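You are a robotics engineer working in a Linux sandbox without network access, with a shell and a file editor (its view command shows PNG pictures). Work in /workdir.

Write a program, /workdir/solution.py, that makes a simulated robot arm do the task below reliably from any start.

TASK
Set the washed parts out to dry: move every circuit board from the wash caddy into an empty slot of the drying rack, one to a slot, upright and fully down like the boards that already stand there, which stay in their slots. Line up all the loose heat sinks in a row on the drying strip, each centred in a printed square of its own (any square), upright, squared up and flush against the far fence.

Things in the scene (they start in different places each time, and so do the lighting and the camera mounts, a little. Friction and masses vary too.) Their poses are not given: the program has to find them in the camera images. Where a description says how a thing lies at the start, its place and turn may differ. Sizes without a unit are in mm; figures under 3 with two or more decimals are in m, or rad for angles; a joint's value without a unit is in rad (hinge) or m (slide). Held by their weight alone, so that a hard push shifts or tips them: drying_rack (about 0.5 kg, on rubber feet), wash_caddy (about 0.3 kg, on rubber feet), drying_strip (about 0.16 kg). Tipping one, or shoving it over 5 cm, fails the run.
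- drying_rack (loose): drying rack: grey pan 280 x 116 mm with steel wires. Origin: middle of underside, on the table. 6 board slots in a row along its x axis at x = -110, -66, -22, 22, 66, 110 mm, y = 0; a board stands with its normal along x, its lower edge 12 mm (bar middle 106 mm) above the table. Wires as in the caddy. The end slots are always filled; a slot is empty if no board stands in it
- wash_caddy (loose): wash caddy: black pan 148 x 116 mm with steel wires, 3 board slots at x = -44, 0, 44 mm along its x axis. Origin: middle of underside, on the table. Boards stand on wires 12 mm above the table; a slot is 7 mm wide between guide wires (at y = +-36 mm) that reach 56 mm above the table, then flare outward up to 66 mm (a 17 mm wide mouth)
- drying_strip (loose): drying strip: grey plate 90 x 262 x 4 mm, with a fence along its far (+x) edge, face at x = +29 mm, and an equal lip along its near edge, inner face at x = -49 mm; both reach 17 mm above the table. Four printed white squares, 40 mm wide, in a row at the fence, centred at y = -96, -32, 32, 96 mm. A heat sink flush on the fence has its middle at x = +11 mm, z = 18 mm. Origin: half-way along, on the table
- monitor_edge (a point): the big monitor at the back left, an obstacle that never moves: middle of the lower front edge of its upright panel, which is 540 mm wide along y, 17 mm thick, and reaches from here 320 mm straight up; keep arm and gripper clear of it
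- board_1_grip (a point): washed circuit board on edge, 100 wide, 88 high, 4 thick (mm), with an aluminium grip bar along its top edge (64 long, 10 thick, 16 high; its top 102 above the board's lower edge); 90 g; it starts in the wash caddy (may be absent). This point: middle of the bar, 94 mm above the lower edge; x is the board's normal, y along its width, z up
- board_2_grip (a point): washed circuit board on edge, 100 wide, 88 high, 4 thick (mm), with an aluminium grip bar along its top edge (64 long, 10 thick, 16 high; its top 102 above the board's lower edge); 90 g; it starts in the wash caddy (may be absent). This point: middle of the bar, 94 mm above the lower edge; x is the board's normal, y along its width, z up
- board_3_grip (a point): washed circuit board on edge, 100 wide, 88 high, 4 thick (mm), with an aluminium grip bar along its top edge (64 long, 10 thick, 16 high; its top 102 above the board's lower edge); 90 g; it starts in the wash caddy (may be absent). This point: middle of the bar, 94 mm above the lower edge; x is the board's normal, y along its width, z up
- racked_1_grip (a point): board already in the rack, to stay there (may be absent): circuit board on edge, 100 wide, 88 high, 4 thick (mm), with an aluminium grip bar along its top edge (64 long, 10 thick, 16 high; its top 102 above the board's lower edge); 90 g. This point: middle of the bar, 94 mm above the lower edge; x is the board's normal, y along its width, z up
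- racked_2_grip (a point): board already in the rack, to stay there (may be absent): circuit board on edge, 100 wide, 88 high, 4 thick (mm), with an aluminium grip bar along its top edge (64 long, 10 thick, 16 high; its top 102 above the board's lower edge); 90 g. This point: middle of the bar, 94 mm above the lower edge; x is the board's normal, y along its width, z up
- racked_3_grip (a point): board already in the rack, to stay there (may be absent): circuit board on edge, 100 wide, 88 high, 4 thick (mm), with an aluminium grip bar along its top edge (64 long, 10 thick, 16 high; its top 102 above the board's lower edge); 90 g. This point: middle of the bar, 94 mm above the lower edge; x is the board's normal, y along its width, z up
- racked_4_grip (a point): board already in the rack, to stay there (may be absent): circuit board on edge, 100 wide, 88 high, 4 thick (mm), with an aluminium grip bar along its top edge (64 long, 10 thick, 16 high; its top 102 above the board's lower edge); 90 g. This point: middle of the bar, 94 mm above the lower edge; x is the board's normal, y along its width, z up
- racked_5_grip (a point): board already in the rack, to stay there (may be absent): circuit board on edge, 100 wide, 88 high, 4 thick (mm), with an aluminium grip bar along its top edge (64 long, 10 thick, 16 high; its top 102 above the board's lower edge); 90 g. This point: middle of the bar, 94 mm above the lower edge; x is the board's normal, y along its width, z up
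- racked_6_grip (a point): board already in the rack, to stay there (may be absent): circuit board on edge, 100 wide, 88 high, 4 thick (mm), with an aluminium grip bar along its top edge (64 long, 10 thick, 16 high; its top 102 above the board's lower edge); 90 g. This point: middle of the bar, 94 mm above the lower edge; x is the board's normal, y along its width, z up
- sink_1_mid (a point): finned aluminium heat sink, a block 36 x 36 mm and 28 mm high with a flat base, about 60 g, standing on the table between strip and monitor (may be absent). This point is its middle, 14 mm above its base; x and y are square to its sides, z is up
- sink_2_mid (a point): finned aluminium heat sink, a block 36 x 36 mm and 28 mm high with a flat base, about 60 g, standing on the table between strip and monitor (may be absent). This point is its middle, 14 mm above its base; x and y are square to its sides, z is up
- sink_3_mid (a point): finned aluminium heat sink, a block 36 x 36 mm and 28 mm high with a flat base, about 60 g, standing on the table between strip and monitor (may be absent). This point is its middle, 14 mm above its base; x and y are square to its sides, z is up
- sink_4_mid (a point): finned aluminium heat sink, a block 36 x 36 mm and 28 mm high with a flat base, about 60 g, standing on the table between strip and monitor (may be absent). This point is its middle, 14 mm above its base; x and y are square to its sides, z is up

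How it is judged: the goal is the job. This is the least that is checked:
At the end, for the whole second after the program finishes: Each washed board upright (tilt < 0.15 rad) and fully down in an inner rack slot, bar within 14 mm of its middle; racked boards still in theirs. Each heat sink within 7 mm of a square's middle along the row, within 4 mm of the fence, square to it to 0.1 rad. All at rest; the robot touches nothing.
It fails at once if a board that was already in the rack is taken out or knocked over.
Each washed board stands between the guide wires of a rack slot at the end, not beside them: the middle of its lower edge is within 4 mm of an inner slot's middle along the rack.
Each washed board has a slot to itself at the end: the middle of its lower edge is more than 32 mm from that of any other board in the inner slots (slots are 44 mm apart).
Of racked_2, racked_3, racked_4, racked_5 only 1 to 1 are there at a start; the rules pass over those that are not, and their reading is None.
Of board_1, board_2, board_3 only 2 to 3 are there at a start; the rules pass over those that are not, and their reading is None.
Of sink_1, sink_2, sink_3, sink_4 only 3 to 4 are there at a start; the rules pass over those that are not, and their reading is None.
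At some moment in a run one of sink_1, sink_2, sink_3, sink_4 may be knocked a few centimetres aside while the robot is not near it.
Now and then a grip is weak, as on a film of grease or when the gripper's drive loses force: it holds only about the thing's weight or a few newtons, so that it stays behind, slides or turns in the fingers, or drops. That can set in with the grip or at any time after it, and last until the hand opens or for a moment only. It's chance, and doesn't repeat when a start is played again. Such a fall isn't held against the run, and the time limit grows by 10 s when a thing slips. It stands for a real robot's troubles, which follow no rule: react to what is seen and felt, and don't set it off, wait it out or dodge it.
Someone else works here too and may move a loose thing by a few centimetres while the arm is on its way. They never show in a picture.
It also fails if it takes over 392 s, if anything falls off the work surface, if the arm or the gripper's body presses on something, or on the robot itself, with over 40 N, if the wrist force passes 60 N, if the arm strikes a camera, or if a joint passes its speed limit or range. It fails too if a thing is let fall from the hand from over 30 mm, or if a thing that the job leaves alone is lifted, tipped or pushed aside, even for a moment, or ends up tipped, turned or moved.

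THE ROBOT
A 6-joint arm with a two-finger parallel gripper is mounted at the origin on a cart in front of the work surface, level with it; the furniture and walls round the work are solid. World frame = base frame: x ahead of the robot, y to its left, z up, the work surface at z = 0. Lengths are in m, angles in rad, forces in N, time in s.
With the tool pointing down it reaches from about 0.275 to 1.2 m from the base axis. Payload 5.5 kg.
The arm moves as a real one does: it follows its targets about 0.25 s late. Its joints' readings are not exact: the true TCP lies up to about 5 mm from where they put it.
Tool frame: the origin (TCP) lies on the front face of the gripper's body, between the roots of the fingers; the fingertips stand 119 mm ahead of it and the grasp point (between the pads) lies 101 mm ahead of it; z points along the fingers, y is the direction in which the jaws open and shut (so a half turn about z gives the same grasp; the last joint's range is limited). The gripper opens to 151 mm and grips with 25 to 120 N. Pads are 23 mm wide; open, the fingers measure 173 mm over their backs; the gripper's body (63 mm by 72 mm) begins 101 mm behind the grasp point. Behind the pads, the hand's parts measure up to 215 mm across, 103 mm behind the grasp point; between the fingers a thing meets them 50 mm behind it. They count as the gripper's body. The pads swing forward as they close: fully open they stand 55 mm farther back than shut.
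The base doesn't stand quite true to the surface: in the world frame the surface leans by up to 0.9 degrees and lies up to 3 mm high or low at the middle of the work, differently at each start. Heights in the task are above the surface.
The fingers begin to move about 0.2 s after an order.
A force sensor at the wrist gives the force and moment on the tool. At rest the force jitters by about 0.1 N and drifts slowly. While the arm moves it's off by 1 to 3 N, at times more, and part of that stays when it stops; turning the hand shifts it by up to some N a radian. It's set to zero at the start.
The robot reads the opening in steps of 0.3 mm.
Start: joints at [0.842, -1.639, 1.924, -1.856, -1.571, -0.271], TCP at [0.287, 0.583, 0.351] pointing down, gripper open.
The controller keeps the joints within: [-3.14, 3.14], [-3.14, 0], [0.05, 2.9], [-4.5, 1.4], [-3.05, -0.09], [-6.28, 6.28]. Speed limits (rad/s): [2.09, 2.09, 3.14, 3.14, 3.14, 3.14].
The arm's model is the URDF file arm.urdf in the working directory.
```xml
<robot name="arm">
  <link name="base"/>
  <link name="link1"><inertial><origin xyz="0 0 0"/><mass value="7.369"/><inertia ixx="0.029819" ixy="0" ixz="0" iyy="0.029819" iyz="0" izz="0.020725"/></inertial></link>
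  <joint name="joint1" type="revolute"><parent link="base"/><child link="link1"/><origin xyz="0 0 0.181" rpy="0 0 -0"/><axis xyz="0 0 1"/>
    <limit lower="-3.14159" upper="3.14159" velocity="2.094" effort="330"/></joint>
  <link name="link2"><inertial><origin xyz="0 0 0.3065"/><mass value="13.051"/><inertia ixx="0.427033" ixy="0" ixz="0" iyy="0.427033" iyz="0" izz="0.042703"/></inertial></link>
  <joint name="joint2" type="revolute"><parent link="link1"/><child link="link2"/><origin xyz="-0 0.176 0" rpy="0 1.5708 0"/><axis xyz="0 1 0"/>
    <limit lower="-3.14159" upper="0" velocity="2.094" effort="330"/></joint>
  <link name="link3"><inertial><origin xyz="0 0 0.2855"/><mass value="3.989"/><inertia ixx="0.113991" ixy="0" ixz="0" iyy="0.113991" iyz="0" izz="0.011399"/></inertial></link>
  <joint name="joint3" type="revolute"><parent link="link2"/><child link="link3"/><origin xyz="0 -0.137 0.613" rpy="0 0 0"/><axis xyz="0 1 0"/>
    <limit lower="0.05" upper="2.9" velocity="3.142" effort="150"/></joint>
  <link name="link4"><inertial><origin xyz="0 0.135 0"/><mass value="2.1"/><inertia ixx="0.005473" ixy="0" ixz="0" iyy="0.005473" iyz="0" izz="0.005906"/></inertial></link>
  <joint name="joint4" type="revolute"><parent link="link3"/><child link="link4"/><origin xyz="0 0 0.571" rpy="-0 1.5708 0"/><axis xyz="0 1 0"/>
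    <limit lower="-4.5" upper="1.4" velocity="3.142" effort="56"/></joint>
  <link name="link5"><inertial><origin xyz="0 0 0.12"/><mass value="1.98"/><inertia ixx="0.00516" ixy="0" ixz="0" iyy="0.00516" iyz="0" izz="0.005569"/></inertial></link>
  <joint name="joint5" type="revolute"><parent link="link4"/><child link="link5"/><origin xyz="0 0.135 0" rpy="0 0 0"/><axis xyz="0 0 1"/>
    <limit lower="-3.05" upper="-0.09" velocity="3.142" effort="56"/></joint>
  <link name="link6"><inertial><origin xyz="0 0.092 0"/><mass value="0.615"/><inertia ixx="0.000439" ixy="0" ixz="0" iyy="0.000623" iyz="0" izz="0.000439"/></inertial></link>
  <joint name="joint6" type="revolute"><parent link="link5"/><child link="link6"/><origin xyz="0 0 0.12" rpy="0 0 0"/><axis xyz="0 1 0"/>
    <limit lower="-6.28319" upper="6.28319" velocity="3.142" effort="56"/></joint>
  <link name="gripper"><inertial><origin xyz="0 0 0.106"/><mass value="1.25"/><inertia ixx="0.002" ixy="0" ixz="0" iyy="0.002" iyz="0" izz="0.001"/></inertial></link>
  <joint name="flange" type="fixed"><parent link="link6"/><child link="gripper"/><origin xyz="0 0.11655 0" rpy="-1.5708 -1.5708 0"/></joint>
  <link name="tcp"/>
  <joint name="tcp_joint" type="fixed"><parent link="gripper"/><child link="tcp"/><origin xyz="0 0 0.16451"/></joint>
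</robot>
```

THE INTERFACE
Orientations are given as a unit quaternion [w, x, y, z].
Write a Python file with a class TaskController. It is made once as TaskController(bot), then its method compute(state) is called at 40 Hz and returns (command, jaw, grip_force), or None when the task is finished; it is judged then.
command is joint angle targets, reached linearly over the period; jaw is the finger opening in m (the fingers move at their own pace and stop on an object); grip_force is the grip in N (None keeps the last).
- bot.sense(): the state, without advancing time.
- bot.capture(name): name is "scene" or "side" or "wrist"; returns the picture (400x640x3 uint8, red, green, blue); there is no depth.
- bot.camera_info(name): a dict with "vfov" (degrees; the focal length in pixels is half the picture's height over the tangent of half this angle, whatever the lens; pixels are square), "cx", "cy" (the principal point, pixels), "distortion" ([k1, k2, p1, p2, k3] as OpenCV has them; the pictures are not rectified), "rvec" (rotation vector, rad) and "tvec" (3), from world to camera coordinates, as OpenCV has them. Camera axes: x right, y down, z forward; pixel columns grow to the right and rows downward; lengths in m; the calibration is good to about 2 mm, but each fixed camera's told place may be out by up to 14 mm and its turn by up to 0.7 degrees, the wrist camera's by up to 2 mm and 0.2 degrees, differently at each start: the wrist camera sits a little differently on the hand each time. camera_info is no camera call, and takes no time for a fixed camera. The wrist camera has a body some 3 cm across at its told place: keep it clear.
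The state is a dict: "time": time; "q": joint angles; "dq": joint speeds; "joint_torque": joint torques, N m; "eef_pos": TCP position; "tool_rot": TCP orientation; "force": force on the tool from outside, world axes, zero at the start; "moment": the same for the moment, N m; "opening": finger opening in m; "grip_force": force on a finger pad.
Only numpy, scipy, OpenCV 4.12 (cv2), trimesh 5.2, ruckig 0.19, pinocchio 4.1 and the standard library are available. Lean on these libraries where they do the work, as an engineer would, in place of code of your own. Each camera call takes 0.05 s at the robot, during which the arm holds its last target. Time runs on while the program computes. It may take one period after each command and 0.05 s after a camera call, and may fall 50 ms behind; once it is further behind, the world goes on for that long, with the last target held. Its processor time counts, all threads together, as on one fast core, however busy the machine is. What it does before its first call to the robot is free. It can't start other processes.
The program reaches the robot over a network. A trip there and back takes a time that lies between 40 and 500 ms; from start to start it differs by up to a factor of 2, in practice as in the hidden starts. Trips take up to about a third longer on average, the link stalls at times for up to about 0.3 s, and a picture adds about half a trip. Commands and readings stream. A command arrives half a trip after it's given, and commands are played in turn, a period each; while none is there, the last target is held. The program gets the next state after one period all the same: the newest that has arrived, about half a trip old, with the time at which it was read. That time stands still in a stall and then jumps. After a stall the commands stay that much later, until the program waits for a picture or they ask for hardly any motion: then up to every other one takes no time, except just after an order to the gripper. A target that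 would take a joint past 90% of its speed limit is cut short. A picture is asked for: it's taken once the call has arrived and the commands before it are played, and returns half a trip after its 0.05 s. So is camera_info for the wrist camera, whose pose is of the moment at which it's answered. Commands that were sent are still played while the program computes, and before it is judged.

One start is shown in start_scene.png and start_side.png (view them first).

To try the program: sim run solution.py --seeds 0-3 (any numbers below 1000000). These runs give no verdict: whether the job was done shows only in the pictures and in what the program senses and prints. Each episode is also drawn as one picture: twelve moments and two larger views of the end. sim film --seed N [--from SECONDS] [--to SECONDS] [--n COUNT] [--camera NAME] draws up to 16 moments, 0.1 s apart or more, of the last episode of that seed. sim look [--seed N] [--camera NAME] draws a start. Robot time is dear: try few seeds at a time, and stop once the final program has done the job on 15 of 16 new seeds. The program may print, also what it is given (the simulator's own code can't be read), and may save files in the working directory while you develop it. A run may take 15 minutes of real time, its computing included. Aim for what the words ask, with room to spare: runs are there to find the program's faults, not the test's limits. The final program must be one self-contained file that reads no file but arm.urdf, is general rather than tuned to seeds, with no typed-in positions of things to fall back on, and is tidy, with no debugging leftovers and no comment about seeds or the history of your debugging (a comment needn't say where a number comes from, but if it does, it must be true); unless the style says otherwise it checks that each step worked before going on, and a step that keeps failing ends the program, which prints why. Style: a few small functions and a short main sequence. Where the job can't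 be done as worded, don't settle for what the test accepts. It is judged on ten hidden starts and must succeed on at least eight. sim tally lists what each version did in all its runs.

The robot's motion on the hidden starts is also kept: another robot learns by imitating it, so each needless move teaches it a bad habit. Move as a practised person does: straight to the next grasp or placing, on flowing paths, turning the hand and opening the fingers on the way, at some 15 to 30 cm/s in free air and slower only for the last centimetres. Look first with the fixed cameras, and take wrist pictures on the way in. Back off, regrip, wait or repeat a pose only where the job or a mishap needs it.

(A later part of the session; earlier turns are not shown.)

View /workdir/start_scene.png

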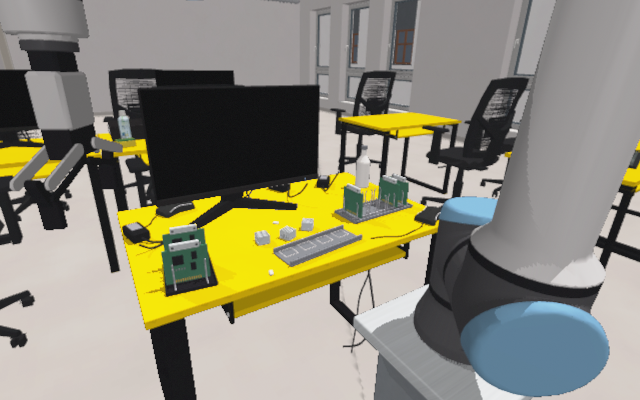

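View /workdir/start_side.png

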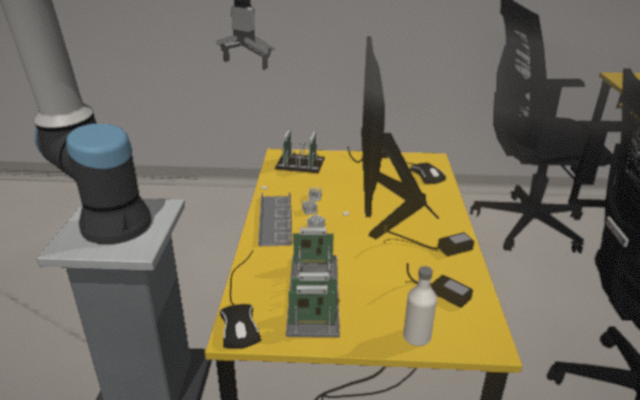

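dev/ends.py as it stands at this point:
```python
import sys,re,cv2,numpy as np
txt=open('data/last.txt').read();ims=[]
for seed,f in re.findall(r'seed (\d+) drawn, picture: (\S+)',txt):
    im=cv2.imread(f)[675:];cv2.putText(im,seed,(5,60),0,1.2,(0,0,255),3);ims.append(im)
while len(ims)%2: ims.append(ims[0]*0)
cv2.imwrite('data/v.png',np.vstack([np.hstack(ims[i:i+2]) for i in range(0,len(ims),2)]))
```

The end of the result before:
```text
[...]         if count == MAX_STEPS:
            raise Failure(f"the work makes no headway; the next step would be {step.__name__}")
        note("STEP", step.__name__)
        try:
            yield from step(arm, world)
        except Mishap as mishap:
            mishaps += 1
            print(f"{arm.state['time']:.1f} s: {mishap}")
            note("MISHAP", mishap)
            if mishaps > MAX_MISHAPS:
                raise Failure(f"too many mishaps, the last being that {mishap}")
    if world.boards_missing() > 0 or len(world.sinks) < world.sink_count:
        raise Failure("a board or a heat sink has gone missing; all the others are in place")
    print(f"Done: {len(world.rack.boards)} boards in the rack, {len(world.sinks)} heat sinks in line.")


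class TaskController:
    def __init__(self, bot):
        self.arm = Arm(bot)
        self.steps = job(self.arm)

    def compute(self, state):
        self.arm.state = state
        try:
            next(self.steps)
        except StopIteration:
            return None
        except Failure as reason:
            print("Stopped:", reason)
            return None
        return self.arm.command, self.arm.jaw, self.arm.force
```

```bash
cd /workdir && sim run solution.py --seeds 100-103 > data/last.txt; cat data/last.txt; python dev/ends.py
```

```text
seed 100: ran (64.63 s, 3.77 s of it while the program computed)
  peaks (forces smoothed over 0.04 s; joint_speed as a share of its limit): {'wrist_N': 5.39, 'joint_speed': 0.48}; upsets: ['sink_4 knocked at 8.1 s']
  printed:
    46.5 s: a heat sink slipped out of the fingers
    Done: 6 boards in the rack, 3 heat sinks in line.
seed 101: ran (57.28 s, 3.73 s of it while the program computed)
  peaks (forces smoothed over 0.04 s; joint_speed as a share of its limit): {'wrist_N': 5.45, 'joint_speed': 0.55}; upsets: ['sink_1 knocked at 39.8 s']
  printed:
    Done: 5 boards in the rack, 3 heat sinks in line.
seed 102: ran (49.31 s, 3.17 s of it while the program computed)
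  peaks (forces smoothed over 0.04 s; joint_speed as a share of its limit): {'wrist_N': 4.98, 'joint_speed': 0.4}; upsets: ['sink_1 was moved 26 mm at 4.3 s', 'sink_2 knocked at 10.8 s']
  printed:
    Done: 5 boards in the rack, 3 heat sinks in line.
seed 103: ran (69.8 s, 4.01 s of it while the program computed)
  peaks (forces smoothed over 0.04 s; joint_speed as a share of its limit): {'wrist_N': 4.72, 'joint_speed': 0.61}; upsets: ['sink_1 was moved 18 mm at 4.1 s', 'sink_3 knocked at 23.4 s']
  printed:
    Done: 6 boards in the rack, 4 heat sinks in line.
seed 100 drawn, picture: /workdir/pics/film_72_100.png
seed 101 drawn, picture: /workdir/pics/film_72_101.png
seed 102 drawn, picture: /workdir/pics/film_72_102.png
seed 103 drawn, picture: /workdir/pics/film_72_103.png
4 run
```

View /workdir/data/v.png

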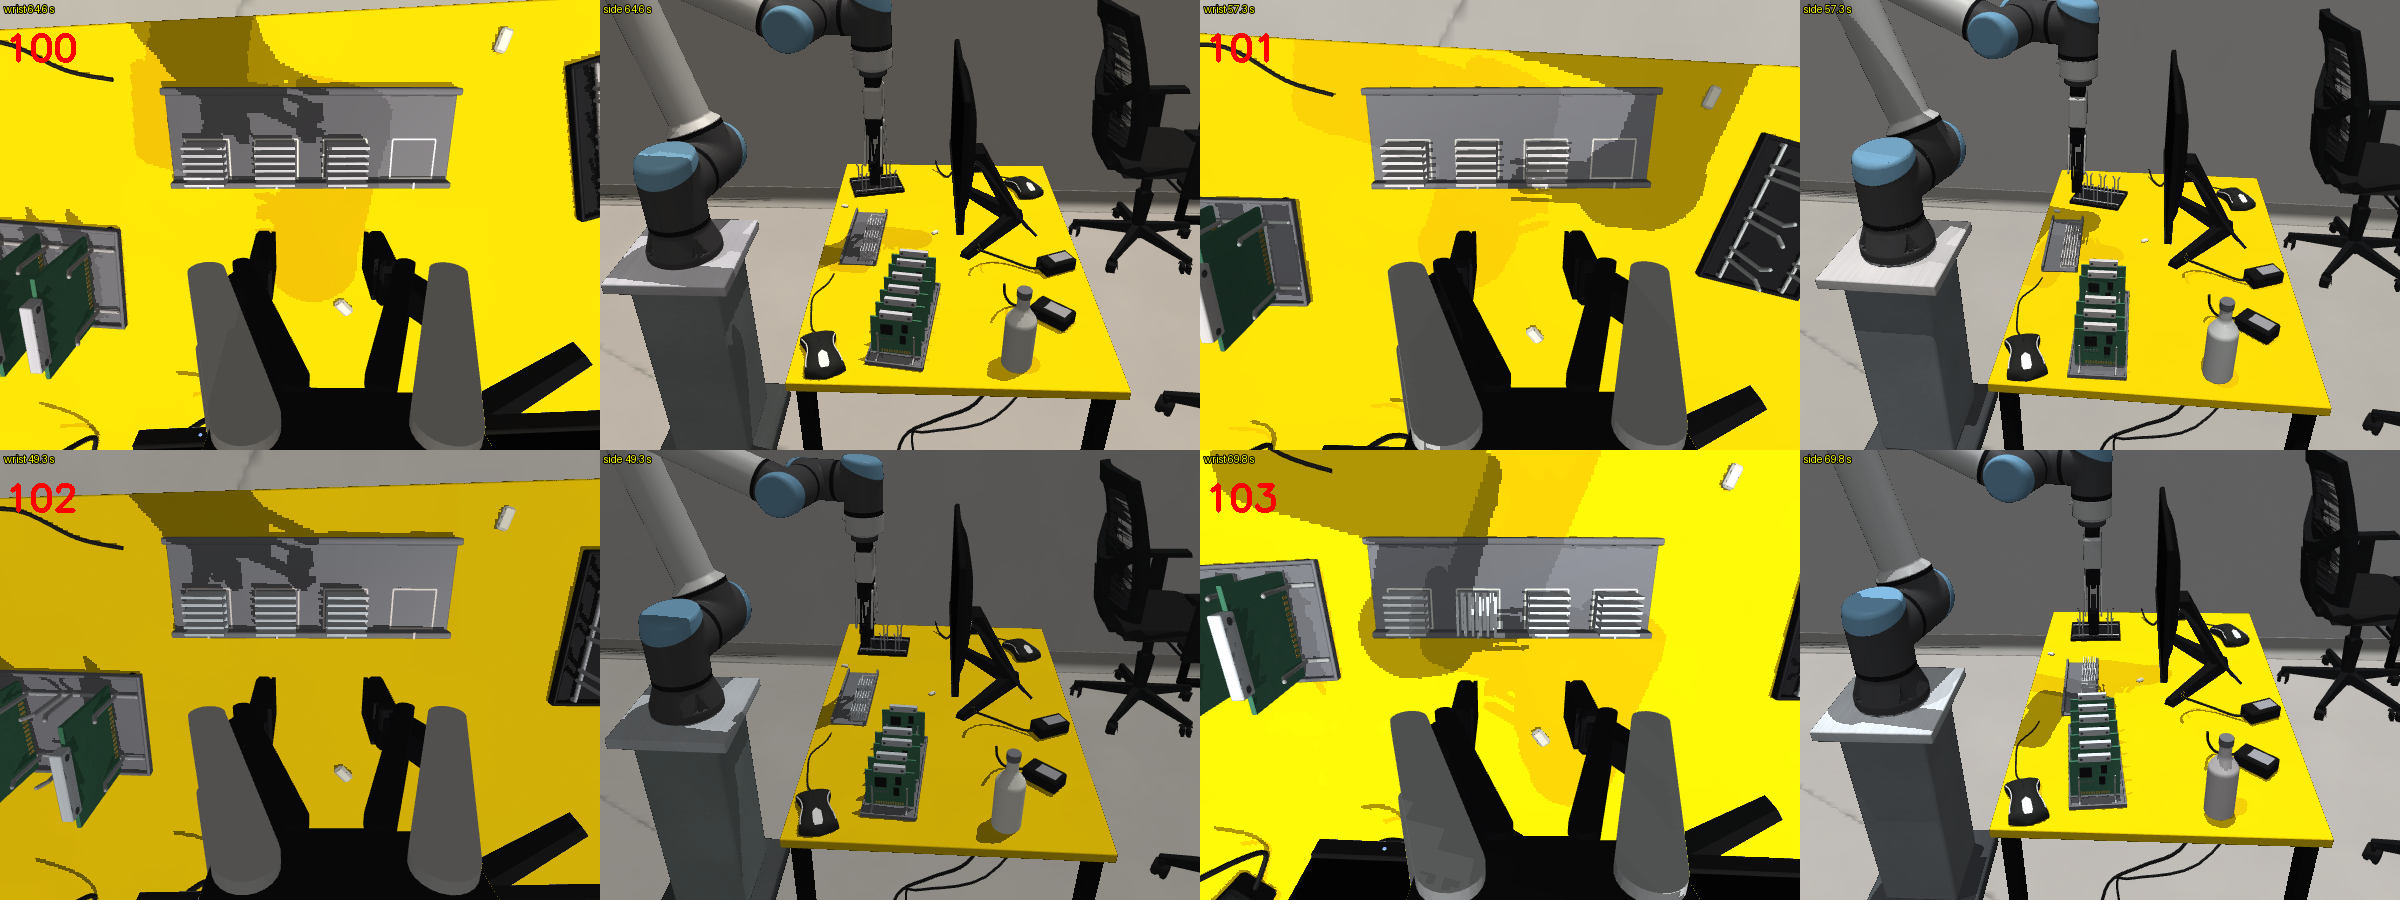

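```bash
cd /workdir && sim run solution.py --seeds 104-107 > data/last.txt; cat data/last.txt; python dev/ends.py
```

View /workdir/data/v.png

```text
seed 104: ran (62.9 s, 3.63 s of it while the program computed)
  peaks (forces smoothed over 0.04 s; joint_speed as a share of its limit): {'wrist_N': 5.27, 'joint_speed': 0.55}; upsets: ['sink_1 knocked at 29.0 s']
  printed:
    Done: 6 boards in the rack, 3 heat sinks in line.
seed 105: ran (64.7 s, 3.49 s of it while the program computed)
  peaks (forces smoothed over 0.04 s; joint_speed as a share of its limit): {'wrist_N': 5.01, 'joint_speed': 0.38}; upsets: ['sink_1 was moved 29 mm at 14.4 s', 'sink_2 knocked at 29.1 s']
  printed:
    Done: 6 boards in the rack, 3 heat sinks in line.
seed 106: ran (67.25 s, 3.8 s of it while the program computed)
  peaks (forces smoothed over 0.04 s; joint_speed as a share of its limit): {'wrist_N': 6.1, 'joint_speed': 0.4}; upsets: ['sink_2 knocked at 57.9 s']
  printed:
    Done: 6 boards in the rack, 4 heat sinks in line.
seed 107: ran (76.95 s, 4.34 s of it while the program computed)
  peaks (forces smoothed over 0.04 s; joint_speed as a share of its limit): {'wrist_N': 6.05, 'joint_speed': 0.38}; upsets: ['sink_2 knocked at 51.2 s']
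  printed:
    Done: 5 boards in the rack, 4 heat sinks in line.
seed 104 drawn, picture: /workdir/pics/film_76_104.png
seed 105 drawn, picture: /workdir/pics/film_76_105.png
seed 106 drawn, picture: /workdir/pics/film_76_106.png
seed 107 drawn, picture: /workdir/pics/film_76_107.png
4 run
```

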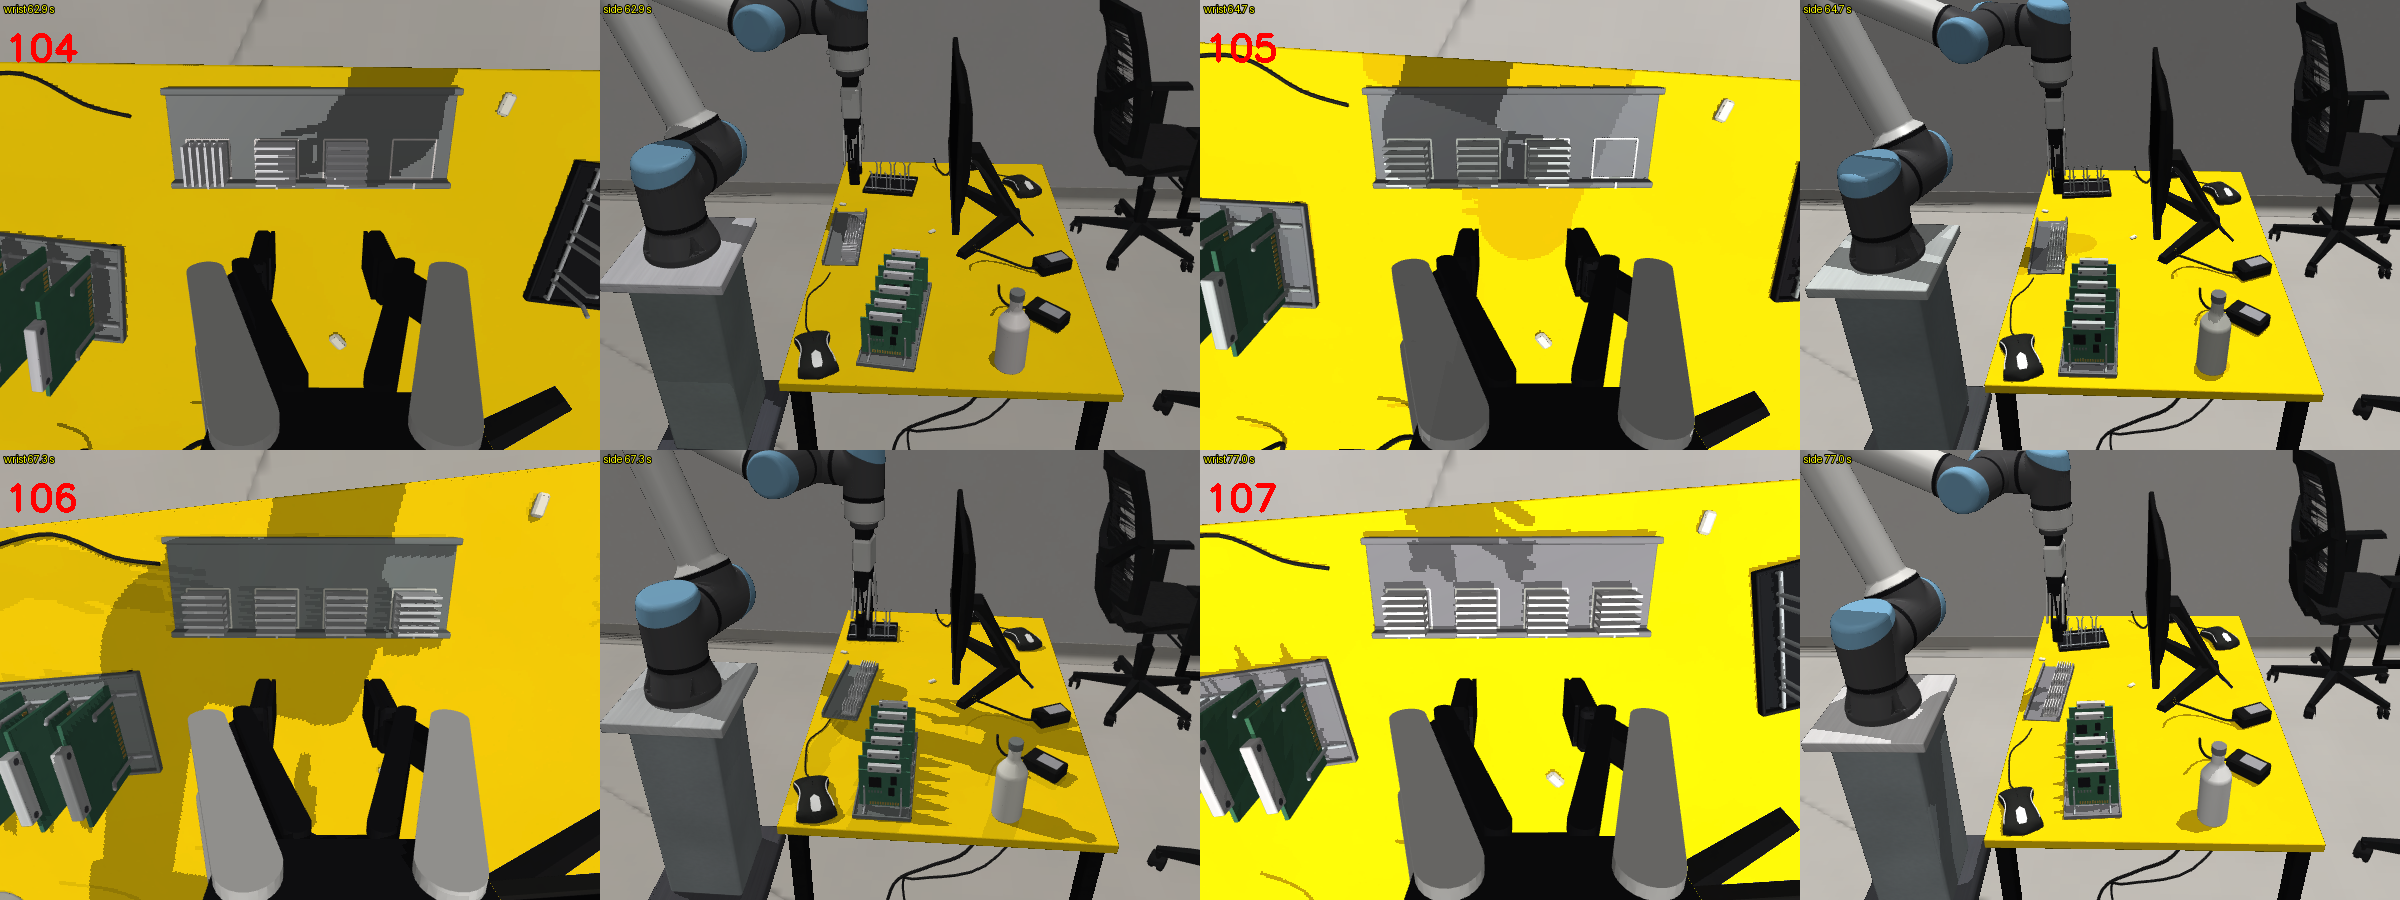

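```bash
cd /workdir && sim run solution.py --seeds 108-111 > data/last.txt; cat data/last.txt; python dev/ends.py
```

View /workdir/data/v.png

```text
seed 108: ran (54.31 s, 3.77 s of it while the program computed)
  peaks (forces smoothed over 0.04 s; joint_speed as a share of its limit): {'wrist_N': 5.33, 'joint_speed': 0.39}; upsets: ['sink_1 was moved 27 mm at 4.3 s']
  printed:
    Done: 5 boards in the rack, 4 heat sinks in line.
seed 109: ran (64.22 s, 3.73 s of it while the program computed)
  peaks (forces smoothed over 0.04 s; joint_speed as a share of its limit): {'wrist_N': 5.43, 'joint_speed': 0.46}
  printed:
    28.2 s: a board slipped out of the fingers
    Done: 6 boards in the rack, 3 heat sinks in line.
seed 110: ran (71.5 s, 4.1 s of it while the program computed)
  peaks (forces smoothed over 0.04 s; joint_speed as a share of its limit): {'wrist_N': 6.28, 'joint_speed': 0.44}; upsets: ['sink_3 knocked at 48.8 s']
  printed:
    39.5 s: a heat sink slipped out of the fingers
    Done: 6 boards in the rack, 3 heat sinks in line.
seed 111: ran (75.87 s, 4.07 s of it while the program computed)
  peaks (forces smoothed over 0.04 s; joint_speed as a share of its limit): {'wrist_N': 5.37, 'joint_speed': 0.54}; upsets: ['sink_1 knocked at 12.8 s']
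  printed:
    18.8 s: a board slipped out of the fingers
    Done: 6 boards in the rack, 4 heat sinks in line.
seed 108 drawn, picture: /workdir/pics/film_80_108.png
seed 109 drawn, picture: /workdir/pics/film_80_109.png
seed 110 drawn, picture: /workdir/pics/film_80_110.png
seed 111 drawn, picture: /workdir/pics/film_80_111.png
4 run
```

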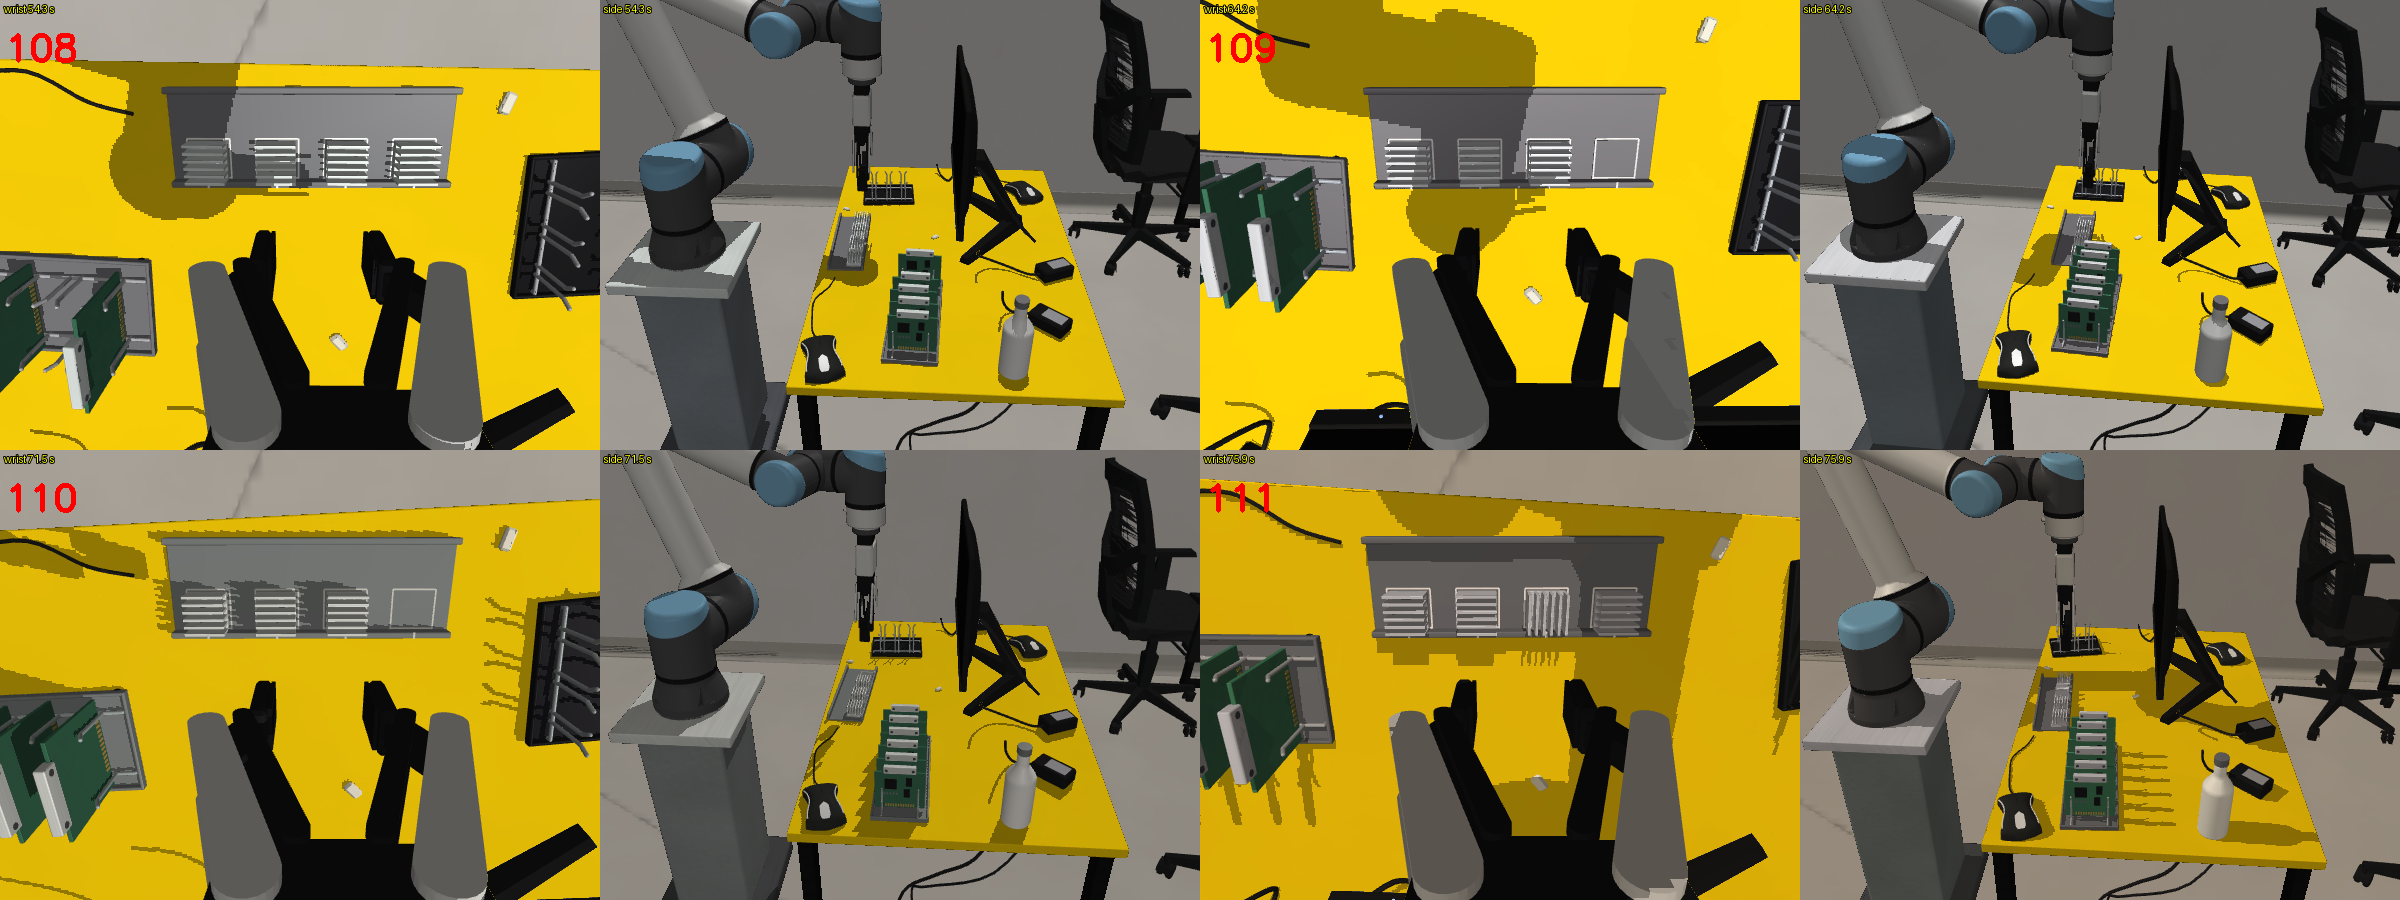

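```bash
cd /workdir && sim film --seed 109 --from 26 --to 64.2 --n 12 --camera side; python -c "
import cv2
im=cv2.imread('pics/film_80_109.png');print(im.shape)
c=im[675+200:675+380,600+220:600+360]
cv2.imwrite('data/v.png',cv2.resize(c,None,fx=5,fy=5,interpolation=cv2.INTER_CUBIC))"
```

View /workdir/data/v.png

View /workdir/pics/film_80_109.png

```text
picture: /workdir/pics/part_7_109.png
(1125, 1200, 3)
```

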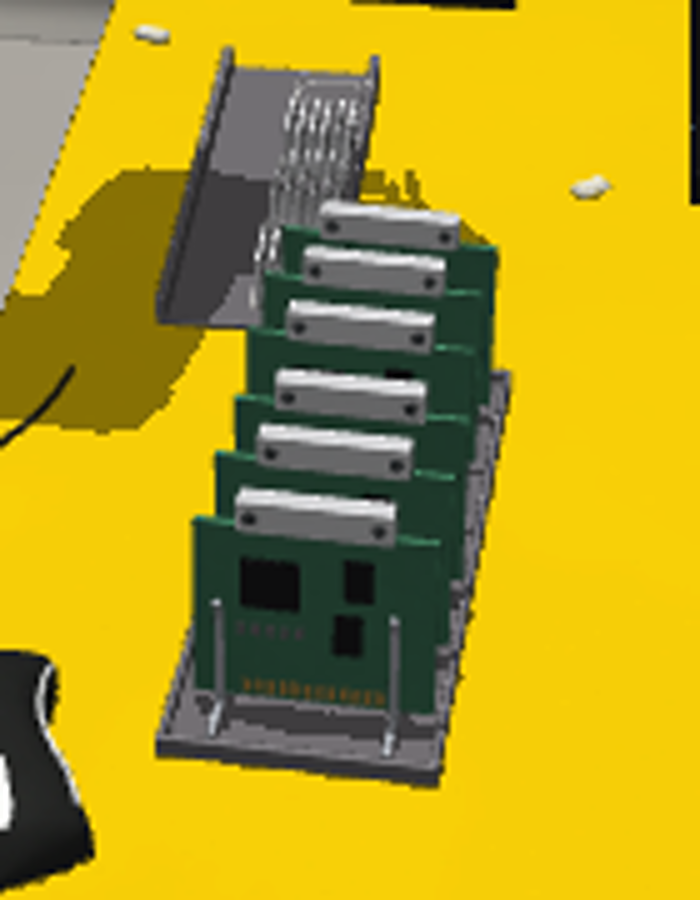

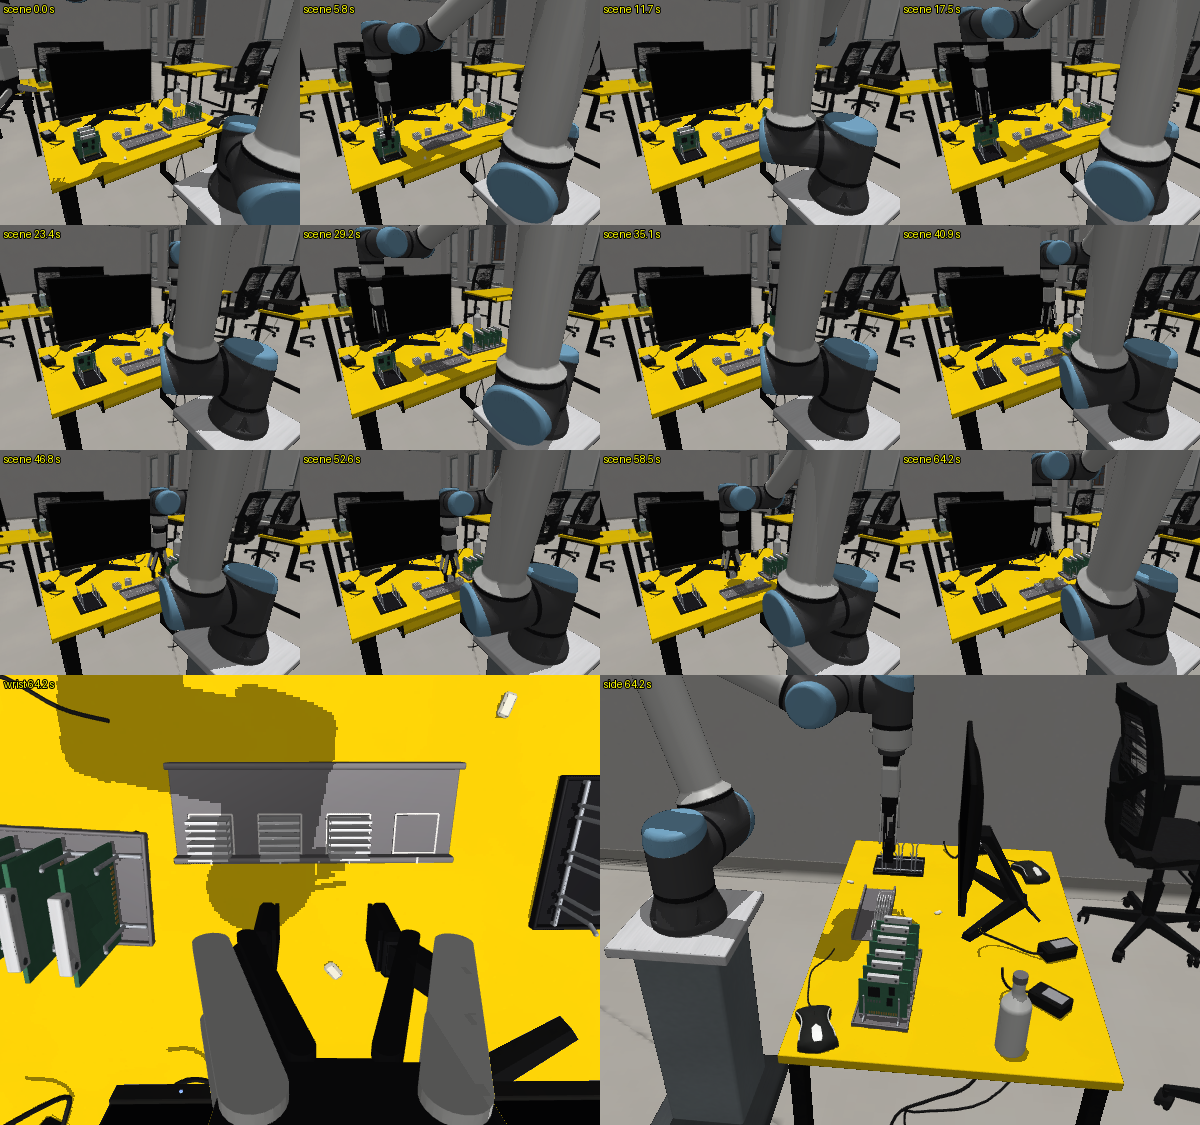

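```bash
cd /workdir && sim run solution.py --seeds 112-115 > data/last.txt; cat data/last.txt; python dev/ends.py
```

View /workdir/data/v.png

```text
seed 112: ran (24.04 s, 3.32 s of it while the program computed)
  peaks (forces smoothed over 0.04 s; joint_speed as a share of its limit): {'wrist_N': 1.6, 'joint_speed': 0.39}
  printed:
    5.3 s: the hand has no room to take a board to the rack
    11.5 s: a lost board was not found
    13.4 s: the hand has no room to take a board to the rack
    14.5 s: the hand has no room to take a board to the rack
    15.7 s: the hand has no room to take a board to the rack
    16.9 s: the hand has no room to take a board to the rack
    18.0 s: the hand has no room to take a board to the rack
    19.1 s: the hand has no room to take a board to the rack
    20.2 s: the hand has no room to take a board to the rack
    21.4 s: the hand has no room to take a board to the rack
    22.5 s: the hand has no room to take a board to the rack
    Stopped: too many mishaps, the last being that the hand has no room to take a board to the rack
seed 113: ran (60.68 s, 3.5 s of it while the program computed)
  peaks (forces smoothed over 0.04 s; joint_speed as a share of its limit): {'wrist_N': 4.83, 'joint_speed': 0.39}
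  printed:
    Done: 5 boards in the rack, 4 heat sinks in line.
seed 114: ran (55.73 s, 3.13 s of it while the program computed)
  peaks (forces smoothed over 0.04 s; joint_speed as a share of its limit): {'wrist_N': 5.2, 'joint_speed': 0.38}; upsets: ['sink_1 knocked at 8.9 s']
  printed:
    45.4 s: a heat sink slipped out of the fingers
    Done: 5 boards in the rack, 3 heat sinks in line.
seed 115: ran (66.61 s, 4.08 s of it while the program computed)
  peaks (forces smoothed over 0.04 s; joint_speed as a share of its limit): {'wrist_N': 48.15, 'joint_speed': 0.62}; upsets: ['sink_1 knocked at 34.2 s']
  printed:
    Done: 5 boards in the rack, 3 heat sinks in line.
seed 112 drawn, picture: /workdir/pics/film_84_112.png
seed 113 drawn, picture: /workdir/pics/film_84_113.png
seed 114 drawn, picture: /workdir/pics/film_84_114.png
seed 115 drawn, picture: /workdir/pics/film_84_115.png
4 run
```

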